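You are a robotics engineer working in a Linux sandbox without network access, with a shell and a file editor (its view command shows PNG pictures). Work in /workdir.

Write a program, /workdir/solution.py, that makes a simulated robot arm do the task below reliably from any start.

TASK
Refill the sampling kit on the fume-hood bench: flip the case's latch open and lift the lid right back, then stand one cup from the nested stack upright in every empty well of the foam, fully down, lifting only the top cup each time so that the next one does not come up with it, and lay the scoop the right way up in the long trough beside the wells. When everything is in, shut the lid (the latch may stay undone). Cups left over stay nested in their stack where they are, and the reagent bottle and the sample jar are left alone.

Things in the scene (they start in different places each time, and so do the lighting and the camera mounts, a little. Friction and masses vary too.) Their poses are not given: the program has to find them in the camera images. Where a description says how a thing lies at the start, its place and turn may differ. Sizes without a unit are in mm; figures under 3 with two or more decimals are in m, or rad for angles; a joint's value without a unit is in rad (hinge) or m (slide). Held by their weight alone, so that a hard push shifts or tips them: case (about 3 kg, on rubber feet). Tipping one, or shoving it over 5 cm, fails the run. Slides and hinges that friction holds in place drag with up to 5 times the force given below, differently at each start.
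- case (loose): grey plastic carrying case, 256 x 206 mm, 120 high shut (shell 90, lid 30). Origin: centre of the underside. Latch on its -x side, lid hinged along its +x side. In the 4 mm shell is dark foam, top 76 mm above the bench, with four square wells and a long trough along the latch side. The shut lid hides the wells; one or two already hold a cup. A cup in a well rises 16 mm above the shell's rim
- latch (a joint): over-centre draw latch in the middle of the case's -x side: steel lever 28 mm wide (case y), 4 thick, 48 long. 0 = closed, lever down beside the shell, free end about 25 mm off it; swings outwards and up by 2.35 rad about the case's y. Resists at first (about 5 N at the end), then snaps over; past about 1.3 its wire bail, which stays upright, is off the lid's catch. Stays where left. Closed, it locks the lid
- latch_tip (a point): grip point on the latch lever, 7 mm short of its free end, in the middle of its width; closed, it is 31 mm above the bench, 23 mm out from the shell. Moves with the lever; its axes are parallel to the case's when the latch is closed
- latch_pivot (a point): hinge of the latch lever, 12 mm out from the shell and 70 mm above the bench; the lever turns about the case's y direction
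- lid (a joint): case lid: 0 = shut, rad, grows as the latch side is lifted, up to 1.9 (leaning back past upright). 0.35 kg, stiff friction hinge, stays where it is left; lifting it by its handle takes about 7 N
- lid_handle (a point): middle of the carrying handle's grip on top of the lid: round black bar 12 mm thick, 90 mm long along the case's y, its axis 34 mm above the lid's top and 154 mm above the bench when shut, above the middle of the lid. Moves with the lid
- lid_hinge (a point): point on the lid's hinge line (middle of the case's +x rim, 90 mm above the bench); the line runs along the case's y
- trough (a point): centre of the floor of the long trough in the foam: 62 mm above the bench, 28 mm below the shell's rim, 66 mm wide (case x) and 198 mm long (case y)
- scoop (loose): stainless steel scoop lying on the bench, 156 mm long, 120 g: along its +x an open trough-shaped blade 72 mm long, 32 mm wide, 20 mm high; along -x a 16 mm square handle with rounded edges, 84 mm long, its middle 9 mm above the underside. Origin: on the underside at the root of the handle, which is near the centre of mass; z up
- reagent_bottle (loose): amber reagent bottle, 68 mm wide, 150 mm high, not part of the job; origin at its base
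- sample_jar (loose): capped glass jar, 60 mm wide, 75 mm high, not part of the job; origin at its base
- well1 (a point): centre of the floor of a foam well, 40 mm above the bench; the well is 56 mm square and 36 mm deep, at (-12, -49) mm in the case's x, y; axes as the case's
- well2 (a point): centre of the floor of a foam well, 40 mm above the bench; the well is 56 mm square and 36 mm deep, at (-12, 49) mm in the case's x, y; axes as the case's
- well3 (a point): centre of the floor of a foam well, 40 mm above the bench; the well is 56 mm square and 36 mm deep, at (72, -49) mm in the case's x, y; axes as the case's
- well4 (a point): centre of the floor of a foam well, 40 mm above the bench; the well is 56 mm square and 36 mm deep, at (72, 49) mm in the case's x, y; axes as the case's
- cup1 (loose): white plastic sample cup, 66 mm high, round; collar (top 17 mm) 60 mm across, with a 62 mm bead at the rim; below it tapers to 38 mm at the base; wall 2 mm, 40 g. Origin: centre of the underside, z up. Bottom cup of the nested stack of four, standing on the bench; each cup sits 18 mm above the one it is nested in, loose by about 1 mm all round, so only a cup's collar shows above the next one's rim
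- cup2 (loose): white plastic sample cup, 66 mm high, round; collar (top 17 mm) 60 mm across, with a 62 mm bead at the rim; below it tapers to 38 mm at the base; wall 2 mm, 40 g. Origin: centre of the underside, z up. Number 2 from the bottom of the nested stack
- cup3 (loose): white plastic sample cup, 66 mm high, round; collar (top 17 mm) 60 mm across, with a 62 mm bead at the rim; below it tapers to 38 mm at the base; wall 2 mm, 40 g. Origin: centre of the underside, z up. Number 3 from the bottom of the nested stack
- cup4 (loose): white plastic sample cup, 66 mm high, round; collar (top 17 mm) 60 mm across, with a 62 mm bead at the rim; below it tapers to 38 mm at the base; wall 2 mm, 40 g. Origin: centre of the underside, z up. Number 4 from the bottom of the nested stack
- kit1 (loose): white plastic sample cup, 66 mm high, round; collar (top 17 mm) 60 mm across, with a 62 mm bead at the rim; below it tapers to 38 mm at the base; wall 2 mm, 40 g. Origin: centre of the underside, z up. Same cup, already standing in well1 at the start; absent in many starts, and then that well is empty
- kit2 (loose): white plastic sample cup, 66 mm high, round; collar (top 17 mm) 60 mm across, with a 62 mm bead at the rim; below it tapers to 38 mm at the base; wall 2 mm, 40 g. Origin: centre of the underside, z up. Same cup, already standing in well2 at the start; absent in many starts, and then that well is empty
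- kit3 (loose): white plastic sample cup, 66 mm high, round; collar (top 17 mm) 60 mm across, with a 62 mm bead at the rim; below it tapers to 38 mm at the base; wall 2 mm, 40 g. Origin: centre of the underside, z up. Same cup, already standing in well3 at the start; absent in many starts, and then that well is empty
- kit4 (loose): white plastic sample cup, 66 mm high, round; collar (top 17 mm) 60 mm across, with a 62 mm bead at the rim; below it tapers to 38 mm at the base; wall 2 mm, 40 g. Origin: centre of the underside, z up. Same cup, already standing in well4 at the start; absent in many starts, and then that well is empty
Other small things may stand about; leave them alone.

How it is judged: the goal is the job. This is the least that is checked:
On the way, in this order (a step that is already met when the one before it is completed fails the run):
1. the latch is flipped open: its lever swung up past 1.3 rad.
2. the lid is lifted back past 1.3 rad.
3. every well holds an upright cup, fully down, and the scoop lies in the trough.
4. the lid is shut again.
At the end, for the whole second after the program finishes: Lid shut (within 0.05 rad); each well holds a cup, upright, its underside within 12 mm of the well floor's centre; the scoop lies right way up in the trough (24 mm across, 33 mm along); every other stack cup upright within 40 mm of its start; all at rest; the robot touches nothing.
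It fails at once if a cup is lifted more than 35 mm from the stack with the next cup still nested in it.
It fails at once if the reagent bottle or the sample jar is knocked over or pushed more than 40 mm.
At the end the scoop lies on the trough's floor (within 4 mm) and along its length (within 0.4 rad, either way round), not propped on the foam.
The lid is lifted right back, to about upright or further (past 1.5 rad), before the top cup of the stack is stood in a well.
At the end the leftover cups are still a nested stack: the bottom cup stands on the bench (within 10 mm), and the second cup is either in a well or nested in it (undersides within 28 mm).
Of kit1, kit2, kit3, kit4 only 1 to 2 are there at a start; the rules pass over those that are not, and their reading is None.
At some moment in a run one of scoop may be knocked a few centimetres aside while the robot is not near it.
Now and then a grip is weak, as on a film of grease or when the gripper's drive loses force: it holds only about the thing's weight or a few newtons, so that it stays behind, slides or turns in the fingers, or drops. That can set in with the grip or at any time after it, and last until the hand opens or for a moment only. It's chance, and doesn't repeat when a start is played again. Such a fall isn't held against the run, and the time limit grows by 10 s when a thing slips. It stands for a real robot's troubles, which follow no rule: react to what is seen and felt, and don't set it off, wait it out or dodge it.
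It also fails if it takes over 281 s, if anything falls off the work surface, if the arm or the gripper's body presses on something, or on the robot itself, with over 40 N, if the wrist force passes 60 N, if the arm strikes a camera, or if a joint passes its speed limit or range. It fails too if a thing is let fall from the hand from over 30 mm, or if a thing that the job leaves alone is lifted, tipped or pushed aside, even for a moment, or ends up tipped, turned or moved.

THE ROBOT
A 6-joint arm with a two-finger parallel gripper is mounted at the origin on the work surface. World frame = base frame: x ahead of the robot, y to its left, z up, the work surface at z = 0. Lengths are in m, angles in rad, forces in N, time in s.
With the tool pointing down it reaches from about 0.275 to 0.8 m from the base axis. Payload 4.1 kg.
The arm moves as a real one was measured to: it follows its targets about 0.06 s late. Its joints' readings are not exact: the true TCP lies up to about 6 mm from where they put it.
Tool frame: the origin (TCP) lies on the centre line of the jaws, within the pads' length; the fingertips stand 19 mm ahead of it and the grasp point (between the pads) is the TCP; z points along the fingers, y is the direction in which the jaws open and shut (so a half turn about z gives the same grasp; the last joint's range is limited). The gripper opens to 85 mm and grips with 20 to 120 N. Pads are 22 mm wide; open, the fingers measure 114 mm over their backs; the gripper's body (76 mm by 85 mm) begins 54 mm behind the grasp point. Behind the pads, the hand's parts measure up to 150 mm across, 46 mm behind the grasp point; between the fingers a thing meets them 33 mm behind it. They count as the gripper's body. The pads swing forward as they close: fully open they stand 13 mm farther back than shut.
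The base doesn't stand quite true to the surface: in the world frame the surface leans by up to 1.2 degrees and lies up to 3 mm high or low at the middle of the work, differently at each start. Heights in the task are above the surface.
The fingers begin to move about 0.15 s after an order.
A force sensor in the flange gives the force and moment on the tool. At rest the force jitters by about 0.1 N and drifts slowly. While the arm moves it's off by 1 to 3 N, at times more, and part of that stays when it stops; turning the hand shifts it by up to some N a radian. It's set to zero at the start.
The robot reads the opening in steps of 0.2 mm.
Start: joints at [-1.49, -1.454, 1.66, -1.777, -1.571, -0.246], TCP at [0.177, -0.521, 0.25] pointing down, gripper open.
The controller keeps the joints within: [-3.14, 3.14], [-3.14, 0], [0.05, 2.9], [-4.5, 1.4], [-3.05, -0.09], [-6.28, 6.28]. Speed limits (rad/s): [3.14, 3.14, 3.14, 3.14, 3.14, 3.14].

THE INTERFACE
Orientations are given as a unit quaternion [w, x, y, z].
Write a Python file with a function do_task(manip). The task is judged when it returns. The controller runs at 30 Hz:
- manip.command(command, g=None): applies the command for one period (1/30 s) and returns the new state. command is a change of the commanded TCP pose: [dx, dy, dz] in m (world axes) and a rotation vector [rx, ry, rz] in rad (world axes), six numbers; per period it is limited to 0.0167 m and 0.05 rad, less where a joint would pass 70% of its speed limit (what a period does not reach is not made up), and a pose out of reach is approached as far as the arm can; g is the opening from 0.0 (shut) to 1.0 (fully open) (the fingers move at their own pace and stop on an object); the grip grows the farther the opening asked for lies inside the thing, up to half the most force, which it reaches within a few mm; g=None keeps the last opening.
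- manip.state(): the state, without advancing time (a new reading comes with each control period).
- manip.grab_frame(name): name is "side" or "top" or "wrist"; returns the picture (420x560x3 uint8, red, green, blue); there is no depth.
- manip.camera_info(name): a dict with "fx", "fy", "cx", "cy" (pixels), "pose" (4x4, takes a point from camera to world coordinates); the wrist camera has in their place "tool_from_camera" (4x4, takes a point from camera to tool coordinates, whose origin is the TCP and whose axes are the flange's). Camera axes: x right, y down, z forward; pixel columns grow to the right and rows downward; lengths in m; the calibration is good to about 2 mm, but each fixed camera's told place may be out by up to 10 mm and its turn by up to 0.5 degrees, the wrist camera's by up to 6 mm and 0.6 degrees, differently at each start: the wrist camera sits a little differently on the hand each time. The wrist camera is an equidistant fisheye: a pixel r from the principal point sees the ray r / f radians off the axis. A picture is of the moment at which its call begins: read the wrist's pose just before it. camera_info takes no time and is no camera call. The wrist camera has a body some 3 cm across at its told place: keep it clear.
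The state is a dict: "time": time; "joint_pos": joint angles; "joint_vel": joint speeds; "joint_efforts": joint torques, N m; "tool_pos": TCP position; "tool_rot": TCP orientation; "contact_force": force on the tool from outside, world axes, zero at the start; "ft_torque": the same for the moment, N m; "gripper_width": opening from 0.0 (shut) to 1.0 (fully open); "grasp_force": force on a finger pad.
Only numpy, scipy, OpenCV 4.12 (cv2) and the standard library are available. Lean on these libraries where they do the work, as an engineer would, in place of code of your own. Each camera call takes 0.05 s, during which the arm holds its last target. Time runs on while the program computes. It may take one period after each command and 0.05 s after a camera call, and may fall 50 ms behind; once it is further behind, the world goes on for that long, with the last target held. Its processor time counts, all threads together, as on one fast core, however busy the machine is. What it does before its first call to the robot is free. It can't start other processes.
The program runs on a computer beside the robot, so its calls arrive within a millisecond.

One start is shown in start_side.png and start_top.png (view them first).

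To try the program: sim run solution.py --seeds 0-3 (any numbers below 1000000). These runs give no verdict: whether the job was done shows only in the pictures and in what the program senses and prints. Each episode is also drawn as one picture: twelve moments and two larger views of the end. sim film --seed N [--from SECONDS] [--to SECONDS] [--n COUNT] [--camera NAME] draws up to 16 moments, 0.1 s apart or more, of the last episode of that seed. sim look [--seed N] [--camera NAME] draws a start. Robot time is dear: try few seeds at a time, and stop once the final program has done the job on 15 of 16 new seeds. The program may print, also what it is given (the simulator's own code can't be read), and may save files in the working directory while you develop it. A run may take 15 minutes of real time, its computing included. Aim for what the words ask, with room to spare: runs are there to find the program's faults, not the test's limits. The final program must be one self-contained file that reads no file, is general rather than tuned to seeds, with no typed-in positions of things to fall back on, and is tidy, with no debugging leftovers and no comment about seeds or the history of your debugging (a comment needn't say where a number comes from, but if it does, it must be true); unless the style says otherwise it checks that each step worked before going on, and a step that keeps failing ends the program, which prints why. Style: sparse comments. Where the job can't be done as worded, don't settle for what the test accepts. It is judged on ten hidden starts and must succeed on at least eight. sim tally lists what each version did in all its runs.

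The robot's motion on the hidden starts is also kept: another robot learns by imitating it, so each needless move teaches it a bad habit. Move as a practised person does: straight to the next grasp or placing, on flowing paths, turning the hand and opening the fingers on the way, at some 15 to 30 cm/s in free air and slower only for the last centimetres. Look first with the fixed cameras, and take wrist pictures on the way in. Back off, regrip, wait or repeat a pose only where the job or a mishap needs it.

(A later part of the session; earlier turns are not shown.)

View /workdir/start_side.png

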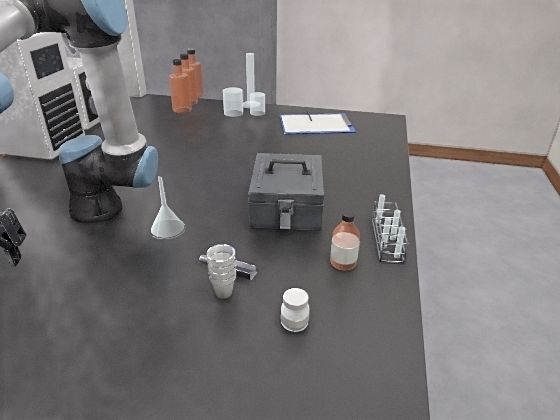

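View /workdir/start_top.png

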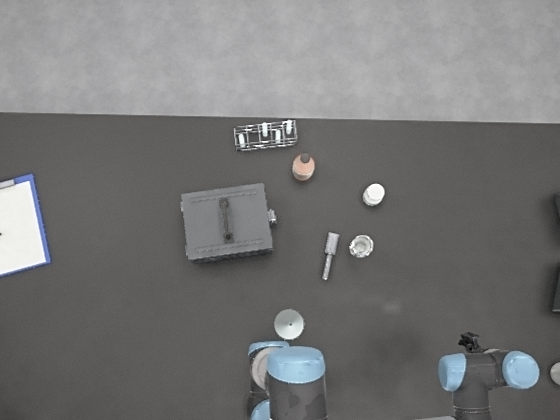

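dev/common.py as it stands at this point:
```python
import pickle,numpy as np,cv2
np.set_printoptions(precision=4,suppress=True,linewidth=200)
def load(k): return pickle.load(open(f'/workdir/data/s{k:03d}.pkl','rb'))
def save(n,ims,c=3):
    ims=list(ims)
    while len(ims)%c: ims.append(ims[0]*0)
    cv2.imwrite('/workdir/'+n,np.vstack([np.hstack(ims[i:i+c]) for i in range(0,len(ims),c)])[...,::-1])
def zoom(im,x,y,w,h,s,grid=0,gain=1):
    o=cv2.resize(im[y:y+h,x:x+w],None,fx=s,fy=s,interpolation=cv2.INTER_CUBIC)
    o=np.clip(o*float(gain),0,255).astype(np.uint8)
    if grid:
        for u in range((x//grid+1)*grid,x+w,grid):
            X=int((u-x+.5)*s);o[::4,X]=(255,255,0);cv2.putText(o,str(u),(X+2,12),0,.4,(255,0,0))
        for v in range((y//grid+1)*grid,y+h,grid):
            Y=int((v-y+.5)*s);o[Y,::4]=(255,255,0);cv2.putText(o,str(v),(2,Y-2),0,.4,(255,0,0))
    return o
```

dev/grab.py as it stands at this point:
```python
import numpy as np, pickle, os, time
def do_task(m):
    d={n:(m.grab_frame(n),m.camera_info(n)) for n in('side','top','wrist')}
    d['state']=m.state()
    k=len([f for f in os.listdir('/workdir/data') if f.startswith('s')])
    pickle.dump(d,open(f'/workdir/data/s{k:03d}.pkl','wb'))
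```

```bash
cd /workdir; cat > solution.py <<'E'
"""Refill the sampling kit: latch, lid, cups, scoop, lid.

Poses are 4x4 matrices in metres; the dimensions of things are written in millimetres.
"""
from collections import namedtuple
from itertools import product

import cv2
import numpy as np
from scipy.spatial.transform import Rotation

MM = 1e-3
DT = 1 / 30
FAST, NEAR, SLOW = 0.28, 0.12, 0.04
TRIES = 4


class Failure(Exception):
    pass


# ---------------------------------------------------------------- geometry

def vec(*mm):
    return np.array(mm, float) * MM


def frame(p=(0, 0, 0), turn=(0, 0, 0)):
    T = np.eye(4)
    T[:3, :3] = cv2.Rodrigues(np.array(turn, float))[0]
    T[:3, 3] = p
    return T


def shift(*mm):
    return frame(vec(*mm))


def rx(a):
    return frame(turn=(a, 0, 0))


def ry(a):
    return frame(turn=(0, a, 0))


def rz(a):
    return frame(turn=(0, 0, a))


def down(yaw):
    """Tool pointing down, its camera side towards yaw."""
    return rz(yaw) @ rx(np.pi)


def inv(T):
    return np.linalg.inv(T)


def apply(T, P):
    return P @ T[..., :3, :3].swapaxes(-1, -2) + (T[:3, 3] if T.ndim == 2 else T[:, None, :3, 3])


def turn_of(T):
    return Rotation.from_matrix(T[:3, :3]).as_rotvec()


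def yaw_of(T):
    return np.arctan2(T[1, 0], T[0, 0])


def placed(T, p):
    T = T.copy()
    T[:3, 3] = p
    return T


def raised(T, z):
    return placed(T, (T[0, 3], T[1, 3], z))


def between(A, B, s):
    return placed(frame(turn=s * turn_of(B @ inv(A))) @ A, (1 - s) * A[:3, 3] + s * B[:3, 3])


def grid(x, y, z=(0,)):
    """A stack of translations, from lists of millimetres."""
    offsets = np.array(list(product(x, y, z))) * MM
    T = np.tile(np.eye(4), (len(offsets), 1, 1))
    T[:, :3, 3] = offsets
    return T


def span(limit, step):
    return np.arange(-limit, limit + step / 2, step)


# ---------------------------------------------------------------- models
# An outline is an array of (point, direction) rows. Seen from the camera, the brighter side of
# an edge is expected to the left of its direction.

def lines(*segments, step=6):
    rows = []
    for a, b in np.array(segments, float):
        length = np.linalg.norm(b - a)
        n = max(2, round(length / step))
        rows.append(np.c_[(a + np.outer((np.arange(n) + 0.5) / n, b - a)) * MM, np.tile((b - a) / length, (n, 1))])
    return np.vstack(rows)


def box_outline(x0, x1, y, z, step=6):
    corners = [(x0, -y, z), (x1, -y, z), (x1, y, z), (x0, y, z)]
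    return lines(*zip(corners, corners[1:] + corners[:1]), step=step)


def arc(r, z, middle, half, n, sense=1):
    a = middle + np.linspace(-half, half, n)
    return np.c_[r * MM * np.cos(a), r * MM * np.sin(a), np.full(n, z * MM),
                 -sense * np.sin(a), sense * np.cos(a), np.zeros(n)]


def mirrored(outline):
    return np.vstack([outline, outline * [1, -1, 1, -1, 1, -1]])


def moved(T, outline):
    return np.c_[apply(T, outline[:, :3]), outline[:, 3:] @ T[:3, :3].T]


HINGE = vec(128, 0, 90)
HANDLE = vec(0, 0, 154)
LATCH_PIVOT = vec(-140, 0, 70)
LATCH_TIP = vec(-151, 0, 31)
WELLS = [vec(x, y, 40) for x in (72, -12) for y in (-49, 49)]
TROUGH = vec(-85, 0, 62)
LID_OPEN, LATCH_OPEN = 1.72, 1.95
CUP_HEIGHT, CUP_PITCH, CUP_WIDTH = 66, 18, 62

LID_TOP = box_outline(-128, 128, 103, 120, 8)
SHELL_RIM = box_outline(-128, 128, 103, 90, 8)
CASE_FRONT = np.vstack([LID_TOP, mirrored(lines(((-128, 103, 115), (-128, 103, 5)), ((-141, 14, 68), (-153, 14, 24))))])
LID_FRAME = np.vstack([box_outline(-128, 128, 103, z, 10) for z in (90, 120)])
LID_FRAME = LID_FRAME[LID_FRAME[:, 0] < 0.1]
LEVER = np.vstack([mirrored(lines(((-144, 14, 56), (-153, 14, 25)), step=3)),
                   lines(((-153, 13, 24), (-153, -13, 24)), step=3)])
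SCOOP = np.vstack([mirrored(lines(((-10, 7.7, 12), (-78, 7.7, 12)), ((69, 16.3, 20), (2, 16.3, 20)), step=5)),
                   lines(((-83.5, 4, 12), (-83.5, -4, 12)), ((-0.3, 14, 20), (-0.3, -14, 20)),
                         ((72, -11, 2), (72, 11, 2)), step=2.5)])
# Silhouette of the open hand in the tool frame, measured from wrist pictures.
HAND = mirrored(lines(
    ((7.9, -49.7, 4.7), (7.9, -44.2, 4.8)), ((6.2, -42.8, 4.9), (-8.2, -42.8, 4.9)),
    ((-13.5, -43.6, 2.3), (-13.5, -43.5, -17.0)), ((9.0, -49.6, -6.4), (9.4, -49.2, -0.2)),
    ((3.2, -68.2, -35.7), (3.8, -63.3, -34.8)), ((9.6, -70.9, -75.0), (10.0, -74.0, -48.8)),
    ((10.4, -71.9, -41.1), (11.0, -68.0, -40.9)), ((15.2, -25.6, -59.3), (15.1, -20.3, -65.4)),
    ((7.6, -14.9, -53.2), (7.5, -9.4, -53.1)), ((8.3, -15.5, -56.3), (8.4, -15.4, -54.7)), step=1.2))


def hinged(pivot, angle):
    return frame(pivot) @ ry(angle) @ frame(-pivot)


def cup_rim(eye):
    """What shows of a cup's mouth from above; the origin is the centre of the rim."""
    a = np.arctan2(eye[1], eye[0])
    return np.vstack([arc(31.5, -1.5, a + np.pi, 1.7, 40), arc(28.2, -1.9, a, 1, 12, -1),
                      arc(32.2, -1.5, a, 0.9, 10), arc(25.3, -20, a + np.pi, 1.2, 14)])


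def stack_outline(eye):
    a = np.arctan2(eye[1], eye[0])
    flanks = mirrored(lines(((0, 28, 49), (0, 19, 0)), ((0, 30, 120), (0, 30, 49))))
    return np.vstack([arc(31, 120, a, 3, 30), moved(rz(a), flanks)] + [arc(31, z, a, 1.2, 9) for z in (102, 84, 66)])


def can_outline(r, h):
    def outline(eye):
        a = np.arctan2(eye[1], eye[0])
        flanks = mirrored(lines(((0, r, h), (0, r, 0))))
        return np.vstack([arc(r, h, a + np.pi, 1.5, 14), arc(r, 0, a, 1.5, 14), moved(rz(a), flanks)])
    return outline


def tip_ahead(width):
    """How far the fingertips stand ahead of the TCP at an opening, mm."""
    return np.sqrt(57.5 ** 2 - (width / 2 - 5.7) ** 2) - 38.2


def finger_links(width):
    """Surface points of the pads and links at an opening, one array for each part."""
    y, z, a = width / 2, tip_ahead(width), 0.8 * (1 - width / 85)
    crank = (30.6 + 31.7 * np.cos(a - 0.12), -88.7 + 31.7 * np.sin(a - 0.12))
    links = [((y + 4, z - 4), (y + 4, z - 34), 11, 4), ((y + 9, z - 10), (y + 9, z - 40), 7, 5.5),
             ((y + 7.5, z - 45), (13, -83), 19.5, 5), ((y + 8, z - 45), (y + 26, z - 50), 7, 5),
             ((y + 26, z - 51), crank, 13.5, 6)]
    parts = []
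    for (start, end, half, r), side in product(links, (1, -1)):
        corners = np.array(list(product((-half, half), (-r, r), (-r, r))))
        axis = np.c_[np.zeros(4), np.linspace(start, end, 4)]
        parts.append((axis[:, None] + corners).reshape(-1, 3) * [MM, side * MM, MM])
    return parts


def hand_points(width):
    body = [(38 * np.cos(a), 43 * np.sin(a), z) for a in np.arange(12) * np.pi / 6 for z in range(-56, -260, -25)]
    camera = product((55, 95), (-15, 28), (-104, -144))
    return np.vstack(finger_links(width) + [np.array(body) * MM, np.array(list(camera)) * MM])


Can = namedtuple("Can", "base radius height")


def can_distance(P, can):
    d = np.c_[np.hypot(*(P[:, :2] - can.base[:2]).T) - can.radius, P[:, 2] - can.base[2] - can.height]
    return (np.linalg.norm(np.maximum(d, 0), axis=1) + np.minimum(d.max(1), 0)).min()


def clearance(poses, width, cans):
    P = apply(np.array(poses), hand_points(width)).reshape(-1, 3)
    middle = poses[0][:2, 3]
    return min([1.0] + [can_distance(P, c) for c in cans if np.linalg.norm(c.base[:2] - middle) < 0.3])


def stretch(T):
    """Shoulder to wrist distance that a pose needs, as a share of the arm's length."""
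    wrist = T[:3, 3] - 0.254 * T[:3, 2]
    pan = np.arctan2(wrist[1], wrist[0]) - np.arcsin(min(1, 0.134 / np.hypot(*wrist[:2])))
    side = np.array([-np.sin(pan), np.cos(pan), 0])
    out = np.cross(T[:3, 2], side)
    return np.linalg.norm(wrist - 0.134 * side - 0.1 * out / np.linalg.norm(out) - (0, 0, 0.163)) / 0.817


# ---------------------------------------------------------------- vision

class View:
    def __init__(self, rgb, info, pose, hand=None):
        self.rgb, self.pose = rgb, pose
        self.fisheye = "tool_from_camera" in info
        self.f = np.array([info["fx"], info["fy"]])
        self.c = np.array([info["cx"], info["cy"]])
        self.grey = cv2.GaussianBlur(cv2.cvtColor(rgb, cv2.COLOR_RGB2GRAY).astype(np.float32), (0, 0), 0.7)
        self.open = np.zeros(self.grey.shape, np.uint8)
        self.open[3:-3, 3:-3] = 1
        if hand:
            self.open[352:] = 0
            for part in hand:
                hull = cv2.convexHull(self.project(part).astype(np.int32))
                cv2.fillConvexPoly(self.open, hull, 0)
                cv2.polylines(self.open, [hull], True, 0, 9)

    def project(self, P):
        Q = (P - self.pose[:3, 3]) @ self.pose[:3, :3]
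        if not self.fisheye:
            return self.c + self.f * Q[..., :2] / Q[..., 2:]
        r = np.hypot(Q[..., 0], Q[..., 1]) + 1e-12
        return self.c + self.f * Q[..., :2] * (np.arctan2(r, Q[..., 2]) / r)[..., None]

    def sample(self, uv, image=None):
        image = self.grey if image is None else image
        maps = (uv if uv.ndim == 3 else uv[None]).astype(np.float32)
        out = cv2.remap(image, maps, None, cv2.INTER_LINEAR, borderMode=cv2.BORDER_REPLICATE)
        return out if uv.ndim == 3 else out[0]

    def plan(self, centre, half, step, image=None):
        """The picture resampled on a level square, and the square's points."""
        x, y = np.meshgrid(span(half, step), span(half, step))
        P = centre + np.stack([x, y, 0 * x], -1)
        return self.sample(self.project(P), image), P

    def at_height(self, P, z):
        """The point at height z on the line of sight through P."""
        eye = self.pose[:3, 3]
        return eye + (P - eye) * (z - eye[2]) / (P[2] - eye[2])

    def outline(self, shape, T):
        return shape(apply(inv(T), self.pose[:3, 3])) if callable(shape) else shape

    def edges(self, outline, T):
        """Pixels of an outline at one or many poses, and the normals towards its bright side."""
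        u = self.project(apply(T, outline[:, :3]))
        d = self.project(apply(T, outline[:, :3] + 1e-4 * outline[:, 3:])) - u
        return u, d[..., ::-1] * (1, -1) / (np.linalg.norm(d, axis=-1, keepdims=True) + 1e-12)

    def scores(self, shape, poses, reverse=0.6, cap=25):
        """Mean edge contrast along the outline at each pose; reversed contrast counts less."""
        u, n = self.edges(self.outline(shape, poses[len(poses) // 2]), poses)
        e = np.clip(self.sample(u + 1.5 * n) - self.sample(u - 1.5 * n), -cap, cap)
        seen = self.sample(u, self.open)
        return (np.maximum(e, -reverse * e) * seen).sum(1) / np.maximum(seen.sum(1), u.shape[1] / 2)

    def match(self, u, n, radius, reverse):
        """Offset of the strongest edge along each normal, and whether there is one."""
        s = span(radius + 1, 0.5)
        profile = self.sample(u[:, None] + n[:, None] * s[:, None])
        e = profile[:, 2:] - profile[:, :-2]
        e = np.maximum(e, -reverse * e)
        i = (e * np.exp(-0.5 * (s[1:-1] / (radius + 1)) ** 2))[:, 1:-1].argmax(1) + 1
        a, b, c = (e[np.arange(len(i)), i + k] for k in (-1, 0, 1))
        return s[i + 1] + np.clip(0.25 * (a - c) / np.minimum(a - 2 * b + c, -1e-6), -0.5, 0.5), b > 2.5


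def search(views, shape, poses, **options):
    poses = np.asarray(poses)
    return poses[sum(v.scores(shape, poses, **options) for v in views).argmax()]


def fit(views, shape, T, sigma, radii=(5, 3, 2, 2), reverse=0.4):
    """Refine a pose on edges. sigma: its uncertainty in its own axes, mm and mrad.
    Returns the pose and the share of the visible outline that lies on edges."""
    start, x = T, np.zeros(6)
    prior = np.diag(vec(*sigma) ** -2)
    for radius in radii:
        jacobians, offsets, visible = [], [], 0
        for view in views:
            outline = view.outline(shape, T)
            u, n = view.edges(outline, T)
            offset, found = view.match(u, n, radius, reverse)
            seen = view.sample(u, view.open) > 0
            nudged = np.array([T @ frame(d[:3], d[3:]) for d in np.eye(6) * 1e-5])
            J = ((view.project(apply(nudged, outline[:, :3])) - u) * n).sum(-1).T / 1e-5
            jacobians.append(J[found & seen])
            offsets.append(offset[found & seen])
            visible += seen.sum()
        J, r, dx = np.vstack(jacobians), np.concatenate(offsets), np.zeros(6)
        for _ in range(5):
            w = 0.5 / (1 + ((r - J @ dx) / (0.3 * radius)) ** 2)
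            dx = np.linalg.solve(J.T * w @ J + prior, J.T * w @ r - prior @ x)
        x += dx
        T = start @ frame(x[:3], x[3:])
    return T, (abs(r - J @ dx) < 1).sum() / max(visible, len(outline) * len(views) / 3)


def probe(image, cells, strips, yaws, step):
    """Mean of a plan image along strips (x0, y0, x1, y1, count) laid at every cell and yaw."""
    pad = int(0.2 / step)
    padded = np.pad(image, pad, mode="edge")
    width, flat = padded.shape[1], padded.ravel()
    at = (cells + pad) @ (width, 1)
    out = np.empty((len(strips), len(yaws), len(cells)), np.float32)
    for i, (x0, y0, x1, y1, count) in enumerate(strips):
        points = np.linspace(x0 + 1j * y0, x1 + 1j * y1, count) * np.exp(1j * yaws)[:, None] * MM / step
        for j, offsets in enumerate((np.rint(points.imag) * width + np.rint(points.real)).astype(int)):
            out[i, j] = flat[offsets[:, None] + at].mean(0)
    return out


def find_case(top):
    """The shut case: an even rectangle with a dark bar across it and the latch at one end."""
    step = 3 * MM
    image, P = top.plan(vec(500, 0, 125), 0.5, step)
    image = np.log(image + 10)
    dark = cv2.blur(cv2.morphologyEx(image, cv2.MORPH_BLACKHAT, np.ones((11, 11))), (3, 3))
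    cells = np.argwhere(dark > 0.1)
    yaws = np.arange(0, np.pi, 0.05)
    sides = [strip for d in (-5, 5) for s in (1, -1) for strip in
             ((s * (128 + d), -90, s * (128 + d), 90, 10), (-110, s * (103 + d), 110, s * (103 + d), 10))]
    m = probe(image, cells, sides + [(x, -45, x, 45, 6) for x in (0, -22, 22, -80, 80)], yaws, step)
    score = (np.minimum(abs(m[:4] - m[4:8]), 0.2).sum(0) + 2 * np.minimum(m[9:11].min(0) - m[8], 0.2)
             - 3 * m[9:].std(0))
    j, k = np.unravel_index(score.argmax(), score.shape)
    if score[j, k] < 0.5:
        raise Failure("the case is not in sight")
    T = frame(P[tuple(cells[k])] * (1, 1, 0), (0, 0, yaws[j]))
    T = fit([top], LID_TOP, T, (10, 10, 0.1, 0.1, 0.1, 50), (3, 2, 2))[0]

    def latch_glint(T):
        middle, *flanks = (top.sample(top.project(apply(T @ shift(-138, y, 90), patch))) for y in (0, -45, 45))
        return np.log(middle.mean()) - np.mean(np.log(np.mean(flanks, 1)))
    patch = grid(span(6, 2), span(12, 3))[:, :3, 3]
    return max((T, T @ rz(np.pi)), key=latch_glint)


def find_scoop(view, centre, half):
    """A bright narrow handle ending in a wider blade. Returns its pose, or None."""
    step = 3 * MM
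    image, P = view.plan(centre + vec(0, 0, 12), half, step)
    lit = np.minimum(cv2.morphologyEx(np.log(image + 10), cv2.MORPH_TOPHAT, np.ones((17, 17))), 0.5)
    cells = np.argwhere(lit > 0.2)
    if not len(cells):
        return None
    yaws = np.arange(0, 2 * np.pi, 0.07)
    on = [(-78, 0, -45, 0, 4), (-38, 0, -6, 0, 4), (8, -11, 66, -11, 5), (8, 11, 66, 11, 5)]
    off = [(-80, 16, -10, 16, 5), (-80, -16, -10, -16, 5), (5, 25, 70, 25, 4), (5, -25, 70, -25, 4),
           (-93, -6, -93, 6, 2), (81, -12, 81, 12, 3)]
    m = probe(lit, cells, on + off, yaws, step)
    score = m[:4].mean(0) + m[:4].min(0) - 2 * m[4:].mean(0)
    j, k = np.unravel_index(score.argmax(), score.shape)
    return frame(P[tuple(cells[k])] - vec(0, 0, 12), (0, 0, yaws[j])) if score[j, k] > 0.45 else None


Blob = namedtuple("Blob", "point radius white amber")


def find_blobs(top):
    """Round bright or amber things within reach, as the top camera sees them on the bench."""
    step = 3 * MM
    rgb, P = top.plan(vec(450, 0, 0), 0.6, step, top.rgb)
    rgb = rgb.astype(np.float32)
    lit = cv2.morphologyEx(np.log(rgb.max(2) + 10), cv2.MORPH_TOPHAT, np.ones((45, 45)))
    amber = rgb[..., 0] > 1.2 * rgb[..., 2] + 4
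    mask = cv2.morphologyEx(((lit > 0.42) | amber).astype(np.uint8), cv2.MORPH_CLOSE, np.ones((3, 3)))
    cv2.drawContours(mask, cv2.findContours(mask, cv2.RETR_EXTERNAL, cv2.CHAIN_APPROX_SIMPLE)[0], -1, 1, -1)
    depth = cv2.GaussianBlur(cv2.distanceTransform(mask, cv2.DIST_L2, 5), (0, 0), 1) * step
    reach = np.hypot(P[..., 0], P[..., 1])
    peaks = (depth == cv2.dilate(depth, np.ones((15, 15)))) & (depth > 0.018) & (reach > 0.23) & (reach < 0.92)
    white, amber = (cv2.blur(m.astype(np.float32), (15, 15)) for m in ((lit > 0.6) & ~amber, amber))
    return [Blob(P[c], depth[c], white[c], amber[c]) for c in map(tuple, np.argwhere(peaks))]


# ---------------------------------------------------------------- motion

class Arm:
    """Streams poses through a short smoothing window, so that successive moves blend."""

    def __init__(self, manip):
        self.manip = manip
        self.state = manip.state()
        self.sent = self.pose
        self.opening = 85
        self.weights = np.hanning(13)[1:-1] / 6
        self.give = np.zeros(3)
        self.compliant = False
        self.start = self.sent[:3, :3]
        self.bias = np.zeros(3)
        self.normal, self.moment = np.eye(3) * 0.5, np.zeros(3)
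        self.zero = np.zeros(3)
        self.recent = [np.zeros(3)]
        self.halt()

    @property
    def pose(self):
        turn = Rotation.from_quat(self.state["tool_rot"], scalar_first=True)
        return frame(self.state["tool_pos"], turn.as_rotvec())

    @property
    def width(self):
        return self.state["gripper_width"] * 85

    @property
    def force(self):
        return self.recent[-1] - self.zero

    def tare(self):
        self.zero = np.mean(self.recent, 0)

    def halt(self):
        self.goal = self.sent
        self.queue = [self.sent] * len(self.weights)
        self.give = np.zeros(3)

    def step(self, goal=None):
        self.goal = self.goal if goal is None else goal
        self.queue = self.queue[1:] + [self.goal]
        T = np.tensordot(self.weights, self.queue, 1)
        u, _, v = np.linalg.svd(T[:3, :3])
        T[:3, :3] = u @ v
        if self.compliant:
            self.give += self.compliant(self.force) * 0.4 * MM * DT
        else:
            self.give -= np.clip(0.05 * self.give, -0.3 * MM, 0.3 * MM)
        T[:3, 3] += self.give
        change = np.r_[T[:3, 3] - self.sent[:3, 3], turn_of(T @ inv(self.sent))]
        self.state = self.manip.command(change, np.clip(self.opening / 85, 0, 1))
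        self.sent = T
        self.read_force()

    def read_force(self):
        # The sensor's offset turns with the hand; it is learnt while the hand is empty.
        turned = self.pose[:3, :3] - self.start
        if self.state["grasp_force"] < 1 and not self.compliant:
            self.normal += turned.T @ turned
            self.moment += turned.T @ self.state["contact_force"]
            self.bias = np.linalg.solve(self.normal, self.moment)
        self.recent = self.recent[-4:] + [self.state["contact_force"] - turned @ self.bias]
        if np.linalg.norm(self.recent[-1]) > 48:
            raise Failure("the hand meets too much force")

    def move(self, *poses, speed=FAST, until=None):
        """Head through the poses without stopping at the last. True if `until` cut it short."""
        for B in poses:
            A = self.goal
            seconds = max(np.linalg.norm(B[:3, 3] - A[:3, 3]) / speed, np.linalg.norm(turn_of(B @ inv(A))) / 1.35)
            n = max(1, int(np.ceil(seconds / DT)))
            for i in range(1, n + 1):
                self.step(between(A, B, i / n))
                if until and until():
                    self.halt()
                    return True
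        return False

    def wait(self, seconds, until=None):
        for _ in range(round(seconds / DT)):
            self.step()
            if until and until():
                return True
        return False

    def arrive(self, pose, speed=SLOW, until=None):
        if self.move(pose, speed=speed, until=until):
            return True
        if self.wait(0.3, until):
            self.halt()
            return True
        return False

    def pushed(self, direction, newtons):
        """A test for a force on the hand along a direction, counted from now."""
        self.tare()
        return lambda: self.force @ direction > newtons

    def holds(self, width):
        return abs(self.width - width) < 3.5 and self.state["grasp_force"] > 1

    def grip(self, width, squeeze):
        self.opening = width - squeeze
        self.wait(1.2, lambda: self.state["grasp_force"] > 8)
        self.wait(0.1)
        return self.holds(width)

    def release(self, opening):
        start = self.width
        self.opening = opening
        self.wait(1.0, lambda: self.width > min(start + 5, opening - 1.5))
        self.compliant = False


# ---------------------------------------------------------------- the job

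class Job:
    def __init__(self, manip):
        self.manip = manip
        self.info = {name: manip.camera_info(name) for name in ("top", "side", "wrist")}
        self.mounts = {name: self.info[name]["pose"] for name in ("top", "side")}
        self.arm = Arm(manip)
        self.lid = self.latch = 0.0
        self.cups = 4

    def run(self):
        self.calibrate_wrist()
        self.survey()
        self.open_latch()
        self.open_lid()
        self.fill_wells()
        self.stow_scoop()
        self.shut_lid()

    def fixed(self, name):
        return View(self.manip.grab_frame(name), self.info[name], self.mounts[name])

    def wrist(self):
        self.arm.state = self.manip.state()
        tool = self.arm.pose
        hand = [apply(tool, part) for part in finger_links(self.arm.width)]
        return View(self.manip.grab_frame("wrist"), self.info["wrist"], tool @ self.camera, hand)

    def calibrate_wrist(self):
        """Correct the wrist camera's told mount from where it sees the open fingers."""
        told = self.info["wrist"]["tool_from_camera"]
        view = View(self.manip.grab_frame("wrist"), self.info["wrist"], told)
        origin = frame(told[:3, 3])
        outline = moved(inv(origin), HAND)
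        T = search([view], outline[::3], origin @ grid(span(7, 1), span(7, 1), span(6, 2)), reverse=0)
        T, share = fit([view], outline, T, (3, 3, 3, 6, 6, 6), (4, 3, 2, 2, 2), reverse=0)
        if share < 0.6:
            raise Failure("the wrist camera does not show the fingers")
        self.camera = origin @ inv(T) @ told

    def survey(self):
        top, side = self.first = self.fixed("top"), self.fixed("side")
        self.case = find_case(top)
        self.align_cameras()
        outside = [b for b in find_blobs(top) if
                   np.any(abs(apply(inv(self.case), top.at_height(b.point, 0.1))[:2]) > (0.135, 0.11))]

        def locate(blob, shape, z):
            poses = frame(top.at_height(blob.point, z) * (1, 1, 0)) @ grid(span(16, 2), span(16, 2))
            scores = top.scores(shape, poses) + side.scores(shape, poses, reverse=0.9, cap=35)
            return poses[scores.argmax()][:3, 3], scores.max()

        stacks = [(*locate(b, stack_outline, 0.085), b) for b in outside if b.white > 0.5 and b.radius < 0.04]
        if not stacks:
            raise Failure("the stack of cups is not in sight")
        self.stack, _, stack_blob = max(stacks, key=lambda s: s[1])
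        self.things = []
        for blob in outside:
            if blob.amber > 0.25:
                base = locate(blob, can_outline(34, 95), 0.075)[0]
                self.things += [Can(base, r * MM, h * MM) for r, h in ((34, 105), (26, 122), (16, 150))]
            elif blob is not stack_blob and blob.radius > 0.024:
                height = 0.078 if blob.white > 0.8 else 0.16
                self.things.append(Can(top.at_height(blob.point, 0.045) * (1, 1, 0), blob.radius + 0.002, height))

    def align_cameras(self):
        """Shift the fixed cameras so that their first pictures agree with the case's pose."""
        for name, view, shape in zip(("top", "side"), self.first, (LID_TOP, CASE_FRONT)):
            across = frame(turn=turn_of(view.pose))
            seen = search([view], shape, across @ grid(span(33, 3), span(33, 3)) @ inv(across) @ self.case)
            seen = fit([view], shape, seen, (10, 10, 4, 3, 3, 8), (3, 2, 2))[0]
            centre = vec(0, 0, 120)
            view.pose = self.mounts[name] = frame(apply(self.case, centre) - apply(seen, centre)) @ view.pose

    def see_case(self, views, shape, reach, sigma):
        T = self.case
        if reach:
            T = search(views[-1:], shape, T @ grid(span(reach, reach / 7), span(reach, reach / 7), span(reach / 3, reach / 3)))
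        T, share = fit(views, shape, T, sigma)
        print("case", share, (inv(self.case) @ T)[:3, 3] / MM, turn_of(inv(self.case) @ T) / MM)
        if share > 0.45:
            self.case = T
        return share > 0.45

    def bench(self, p):
        """The point of the bench's surface under p."""
        return apply(self.case, apply(inv(self.case), p) * (1, 1, 0))

    def standing(self):
        height = (CUP_HEIGHT + CUP_PITCH * (self.cups - 1)) * MM
        return self.things + [Can(self.stack, 0.032, height)]

    def joint_angle(self, views, shape, pivot, angles):
        poses = np.array([self.case @ hinged(pivot, a) for a in angles])
        scores = sum(v.scores(shape, poses, reverse=1) for v in views)
        print("angle", angles[scores.argmax()], scores.max(), np.median(scores))
        return angles[scores.argmax()]

    # latch

    def latch_grasp(self, angle, attitude):
        tip = apply(hinged(LATCH_PIVOT, angle), LATCH_TIP)
        return self.case @ frame(tip) @ attitude @ shift(0, 0, -9)

    def latch_attitude(self):
        """Lean the hand clear of the case and of whatever stands before the latch."""
        def merit(option):
            tilt, lean = option
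            attitude = ry(-tilt) @ rx(lean) @ down(0)
            poses = [self.latch_grasp(a, attitude) for a in (0, 0.7, 1.4, LATCH_OPEN)]
            poses += [poses[0] @ shift(0, 0, -40), poses[-1] @ shift(0, 0, -30)]
            return min(clearance(poses, 46, self.standing()), 0.015) - 0.01 * abs(tilt - 0.6) - 0.02 * abs(lean)
        tilt, lean = max(product((0.45, 0.6), (0, -0.15, 0.15, -0.3, 0.3)), key=merit)
        print("latch", tilt, lean, merit((tilt, lean)))
        return ry(-tilt) @ rx(lean) @ down(0)

    def open_latch(self):
        arm = self.arm
        attitude = self.latch_attitude()
        arm.opening = 46
        arm.move(self.case @ shift(-215, 0, 265) @ attitude, self.case @ shift(-195, 0, 205) @ attitude)
        views = [self.wrist()]
        coarse = self.case
        if not self.see_case(views, LID_TOP, 24, (10, 10, 8, 15, 15, 20)):
            raise Failure("the wrist camera does not find the case")
        arm.move(self.case @ shift(-182, 0, 125) @ attitude, speed=0.2)
        self.see_case(views + [self.wrist()], LID_TOP, 0, (5, 5, 5, 10, 10, 10))
        offset = self.case[:3, 3] - coarse[:3, 3]
        self.stack = self.bench(self.stack + offset)
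        self.things = [c._replace(base=self.bench(c.base + offset)) for c in self.things]

        for _ in range(TRIES):
            grasp = self.latch_grasp(self.latch, attitude)
            arm.move(grasp @ shift(0, 0, -35), speed=0.2)
            arm.move(grasp @ shift(0, 0, -12), speed=NEAR)
            arm.arrive(grasp, 0.06)
            arm.tare()
            arm.compliant = lambda f: f - np.clip(f, -3, 3)
            if arm.grip(28, 1.5):
                path = [self.latch_grasp(a, attitude) for a in np.linspace(self.latch, LATCH_OPEN, 16)]
                if not arm.move(*path[1:-1], speed=0.07, until=lambda: not arm.holds(28)):
                    arm.arrive(path[-1], 0.07)
            carried = arm.holds(28)
            arm.release(44)
            arm.move(arm.goal @ shift(0, 0, -35), speed=NEAR)
            self.latch = self.joint_angle([self.wrist()], LEVER, LATCH_PIVOT, np.arange(0, 2.36, 0.04))
            if carried:
                return
        raise Failure("the latch does not open")

    # lid

    def handle_grasp(self, angle, lean):
        # The round bar rolls between the pads, so the hand turns less than the lid.
        bar = apply(hinged(HINGE, angle), HANDLE)
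        return self.case @ frame(bar) @ ry(angle * 0.61) @ rx(-lean) @ down(-np.pi / 2) @ shift(0, 0, -7)

    def handle_lean(self):
        """The least lean along the bar that keeps the whole swing well within reach."""
        def worst(lean):
            return max(stretch(self.handle_grasp(a, lean) @ shift(0, 0, -35)) for a in (0, 1.2, LID_OPEN))
        leans = np.arange(0, 0.85, 0.05)
        return next((lean for lean in leans if worst(lean) < 0.94), leans[-1])

    def swing_lid(self, target, lean):
        arm = self.arm
        for _ in range(TRIES):
            grasp = self.handle_grasp(self.lid, lean)
            arm.opening = 32
            arm.move(grasp @ shift(0, 0, -35), speed=0.2)
            arm.move(grasp @ shift(0, 0, -12), speed=NEAR)
            arm.arrive(grasp, 0.06)
            arm.tare()
            axis = self.case[:3, 1]

            def across_swing(f):
                along = np.cross(axis, arm.sent[:3, 3] - apply(self.case, HINGE))
                f = f - along * (f @ along) / (along @ along)
                return f - np.clip(f, -4, 4)
            arm.compliant = across_swing
            if arm.grip(12, 3):
                angles = np.linspace(self.lid, target, 2 + int(abs(target - self.lid) / 0.06))
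                path = [self.handle_grasp(a, lean) for a in angles]
                if not arm.move(*path[1:-1], speed=0.13, until=lambda: not arm.holds(12)):
                    arm.arrive(path[-1])
            arm.release(30)
            arm.move(arm.goal @ shift(0, 0, -35), speed=NEAR)
            self.lid = self.joint_angle([self.fixed("side"), self.fixed("top")], LID_FRAME, HINGE, np.arange(0, 1.91, 0.01))
            if abs(self.lid - target) < 0.1:
                return
        raise Failure("the lid does not follow the hand")

    def round_the_lid(self, lean):
        """Poses from over the wells, round the open lid's side, to behind its handle."""
        behind = self.handle_grasp(self.lid, lean)
        upright = self.case @ down(-np.pi / 2)
        return [placed(between(upright, behind, s), apply(self.case, vec(*p)))
                for s, p in ((0, (70, 150, 275)), (0.3, (165, 180, 275)), (0.85, (255, 125, 260)))]

    def open_lid(self):
        arm = self.arm
        lean = self.handle_lean()
        print("lean", lean)
        grasp = self.handle_grasp(0, lean)
        arm.move(raised(arm.goal, self.case[2, 3] + 0.175))
        arm.opening = 32
        arm.move(placed(between(arm.goal, grasp, 0.85), apply(self.case, vec(-30, 25, 235))))
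        self.see_case([self.wrist()], LID_TOP, 7, (4, 4, 4, 5, 5, 10))
        self.align_cameras()
        self.swing_lid(LID_OPEN, lean)
        arm.move(*self.round_the_lid(lean)[::-1])

    def fill_wells(self):
        arm = self.arm
        arm.move(self.case @ shift(10, 60, 265) @ down(-2.0))
        self.see_case([self.wrist()], SHELL_RIM, 7, (4, 4, 4, 5, 5, 10))
        arm.move(self.case @ shift(0, 0, 235) @ down(-2.8))
        arm.wait(.5)
        self.wrist(), self.fixed("top"), self.fixed("side")
        arm.move(self.case @ shift(-70, 0, 200) @ down(-np.pi/2))
        arm.wait(.5)
        self.wrist()
        arm.move(self.case @ shift(-30, 60, 260) @ down(-np.pi/2))

    def stow_scoop(self):
        pass

    def shut_lid(self):
        lean = self.handle_lean()
        self.arm.move(*self.round_the_lid(lean))
        self.swing_lid(0, lean)
        self.arm.wait(0.4)


def do_task(manip):
    cv2.setNumThreads(1)
    try:
        Job(manip).run()
    except Failure as reason:
        print(f"Stopped: {reason}.")
E
cat > dev/shim.py <<'E'

import pickle as _pk, traceback as _tb
np.set_printoptions(precision=3,suppress=True,linewidth=200)
_do=do_task;_LOG={'s':[],'f':[],'fit':[]};_pr=print;_M=[None]
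def print(*a): _pr(f"[{_M[0].state()['time']:.1f}]",*[round(float(x),3) if isinstance(x,float) else x for x in a])
class _W:
    def __init__(s,m):s.m=m
    def state(s):return s.m.state()
    def camera_info(s,n):r=s.m.camera_info(n);_LOG[n]=r;return r
    def command(s,c,g=None):
        r=s.m.command(c,g);a=_LOG.get('job');_LOG['s'].append((r,np.array(c),g,a.arm.force.copy() if a else 0,a.arm.give.copy(),a.arm.sent[:3,3].copy()));return r
    def grab_frame(s,n):
        st=s.m.state();r=s.m.grab_frame(n);_LOG['f'].append((n,st,r));return r
_fit=fit
def fit(views,shape,T,*a,**k):
    r=_fit(views,shape,T,*a,**k);v=views[-1]
    i=[j for j,f in enumerate(_LOG['f']) if f[2] is v.rgb][0]
    _LOG['fit'].append((i,v.edges(v.outline(shape,r[0]),r[0])[0],r[1],r[0],v.pose.copy()));return r
_run=Job.run
def _r(s):_LOG['job']=s;_run(s)
Job.run=_r
def do_task(m):
    _M[0]=m
    try:_do(_W(m))
    except Exception:_pr(_tb.format_exc())
    j=_LOG.pop('job');_LOG['vars']={k:v for k,v in j.__dict__.items() if isinstance(v,(np.ndarray,float,dict))}
    import os
    k=len([f for f in os.listdir('/workdir/data') if f.startswith('r')])
    _pk.dump(_LOG,open(f'/workdir/data/r{k:03d}.pkl','wb'));_pr('log',k)
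E
cat > dev/go.sh <<'E'
cd /workdir; cat solution.py dev/shim.py $2 > dev/try.py; sim run dev/try.py --seeds $1
E
chmod +x dev/go.sh
cat > dev/t3.py <<'E'
import sys,time;sys.path.insert(0,'..')
from common import *
import solution as S
from solution import *
class M:
    def __init__(s,d):s.d=d
    def state(s):return s.d['state']
    def camera_info(s,n):return s.d[n][1]
    def grab_frame(s,n):return s.d[n][0]
ims=[]
for k in range(24):
    j=Job(M(load(k)));t=time.time();j.calibrate_wrist();t1=time.time();j.survey();t2=time.time()
    told=j.info['wrist']['tool_from_camera']
    print(k,((j.camera-told)[:3,3]*1e3).round(1),(turn_of(j.camera@inv(told))*1e3).round(1),j.case[:2,3],round(yaw_of(j.case),2),j.stack[:2],round(t1-t,2),round(t2-t1,2),j.handle_lean(),end=' ');j.latch_attitude()
    for v,(x,y) in zip(j.first,((130,100),(130,130))):
        o=v.rgb.copy()
        def dr(sh,T,c):
            for u in v.edges(v.outline(sh,T),T)[0]:cv2.circle(o,(u+.5).astype(int),0,c)
        dr(CASE_FRONT,j.case,(255,0,0));dr(stack_outline,frame(j.stack),(0,200,0))
        for c in j.things:dr(can_outline(c.radius*1e3,c.height*1e3),frame(c.base),(0,0,255))
        ims.append(o[y:y+250,x:x+310])
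save('v.png',ims[:24],6);save('v2.png',ims[24:],6)
E
cd dev; python3 t3.py
```

View /workdir/v2.png

```text
0 [ 3.  -3.   1.9] [-7.   0.3  2.2] [0.5849 0.269 ] 1.37 [ 0.4756 -0.3751] 0.04 0.35 0.75 latch 0.6 0 0.015
1 [1.5 3.6 1. ] [-3.1  4.8  3.3] [0.4116 0.2548] 1.75 [ 0.5847 -0.2769] 0.03 0.3 0.0 latch 0.6 0 0.015
2 [ 4.6 -0.9 -0.6] [ 4.8 -1.5 -4.6] [0.5984 0.0508] 1.4 [ 0.473  -0.3136] 0.03 0.28 0.2 latch 0.6 0 0.015
3 [-0.9 -1.1  2.6] [-4.5  2.   1. ] [0.5651 0.1699] 1.6 [ 0.4141 -0.1649] 0.03 0.24 0.2 latch 0.6 0 0.015
4 [-1.5 -0.4 -4.7] [-2.8  2.1  5.8] [0.5149 0.2516] 1.39 [ 0.701  -0.3381] 0.03 0.27 0.6000000000000001 latch 0.6 0 0.015
5 [-4.1 -2.1 -2.5] [ 0.7 -1.8 -4.6] [0.6266 0.118 ] 1.47 [ 0.3828 -0.2388] 0.03 0.28 0.30000000000000004 latch 0.6 0 0.015
6 [-0.2 -2.4  4.3] [-2.1  1.5  1. ] [0.5594 0.0945] 1.53 [ 0.3605 -0.2366] 0.03 0.33 0.05 latch 0.6 0 0.015
7 [-0.4  2.   1.2] [1.9 2.6 5. ] [0.5866 0.1122] 1.46 [ 0.4682 -0.3667] 0.03 0.26 0.25 latch 0.6 0 0.015
8 [1.3 2.1 1.2] [ 5.5  0.8 -5. ] [0.5229 0.0957] 1.68 [ 0.3882 -0.3414] 0.03 0.28 0.0 latch 0.6 0 0.015
9 [ 0.7 -2.5  2. ] [ 2.8 -6.3 -0.9] [0.5989 0.1865] 1.68 [ 0.6195 -0.2151] 0.03 0.31 0.2 latch 0.6 0 0.015
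10 [ 3.7  3.1 -2.8] [-3.6 -1.3  1.5] [0.5302 0.1683] 1.42 [ 0.4424 -0.3063] 0.03 0.24 0.35000000000000003 latch 0.6 0 0.015
11 [ 4.3 -1.2 -1.8] [6.3 2.6 0.2] [0.5752 0.1688] 1.39 [ 0.6965 -0.2644] 0.03 0.25 0.45 latch 0.6 0 0.015
12 [-2.1 -0.6  3.9] [-2.7 -1.1 -4.2] [0.5181 0.1982] 1.44 [ 0.6742 -0.1535] 0.03 0.26 0.4 latch 0.6 0 0.015
13 [ 0.6 -2.9  3.2] [ 5.9 -4.9 -2.8] [0.5498 0.3161] 1.47 [ 0.6934 -0.1864] 0.03 0.26 0.75 latch 0.6 0 0.015
14 [ 2.6 -2.3  1.3] [-3.2 -0.6 -1.2] [0.6484 0.1091] 1.72 [ 0.5374 -0.3391] 0.03 0.28 0.0 latch 0.45 -0.3 -0.02433543893636459
15 [-2.4  4.5  3.4] [-3.7  7.8 -1.5] [0.4875 0.1713] 1.39 [ 0.5521 -0.3141] 0.03 0.21 0.30000000000000004 latch 0.6 0 0.015
16 [2.6 0.9 3.2] [ 3.7  2.8 -2.5] [0.5353 0.2298] 1.51 [ 0.3952 -0.4154] 0.03 1.02 0.45 latch 0.6 0 0.015
17 [-3.5  0.9  3.8] [ 4.6 -1.8 -6.5] [0.6026 0.1964] 1.51 [0.8279 0.0309] 0.03 0.26 0.45 latch 0.6 0 0.015
18 [ 3.4 -1.5  4.4] [ 1.9 -1.8 -6.4] [0.5072 0.2423] 1.4 [ 0.6132 -0.2787] 0.03 0.37 0.55 latch 0.6 0 0.015
19 [1.8 2.1 0.5] [-0.2 -3.1 -6.6] [0.5799 0.1194] 1.4 [ 0.5773 -0.198 ] 0.03 0.26 0.35000000000000003 latch 0.6 0 0.015
20 [-1.2 -1.   2. ] [-3.7  5.9  1.8] [0.481  0.2648] 1.59 [ 0.7057 -0.2757] 0.03 0.28 0.35000000000000003 latch 0.6 0 0.015
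21 [-1.7  0.3  1.6] [ 6.3 -2.3  0.4] [0.4902 0.1679] 1.4 [ 0.5284 -0.287 ] 0.03 0.27 0.30000000000000004 latch 0.6 0 0.015
22 [ 2.7 -0.6 -1.5] [ 1.9 -4.1  2.6] [0.5634 0.2347] 1.62 [ 0.7992 -0.0905] 0.03 0.28 0.35000000000000003 latch 0.6 0 0.015
23 [ 0.7 -0.7  4.7] [ 4.6  3.6 -4.7] [0.5543 0.2514] 1.41 [ 0.5547 -0.3115] 0.03 0.26 0.65 latch 0.6 0 0.015
```

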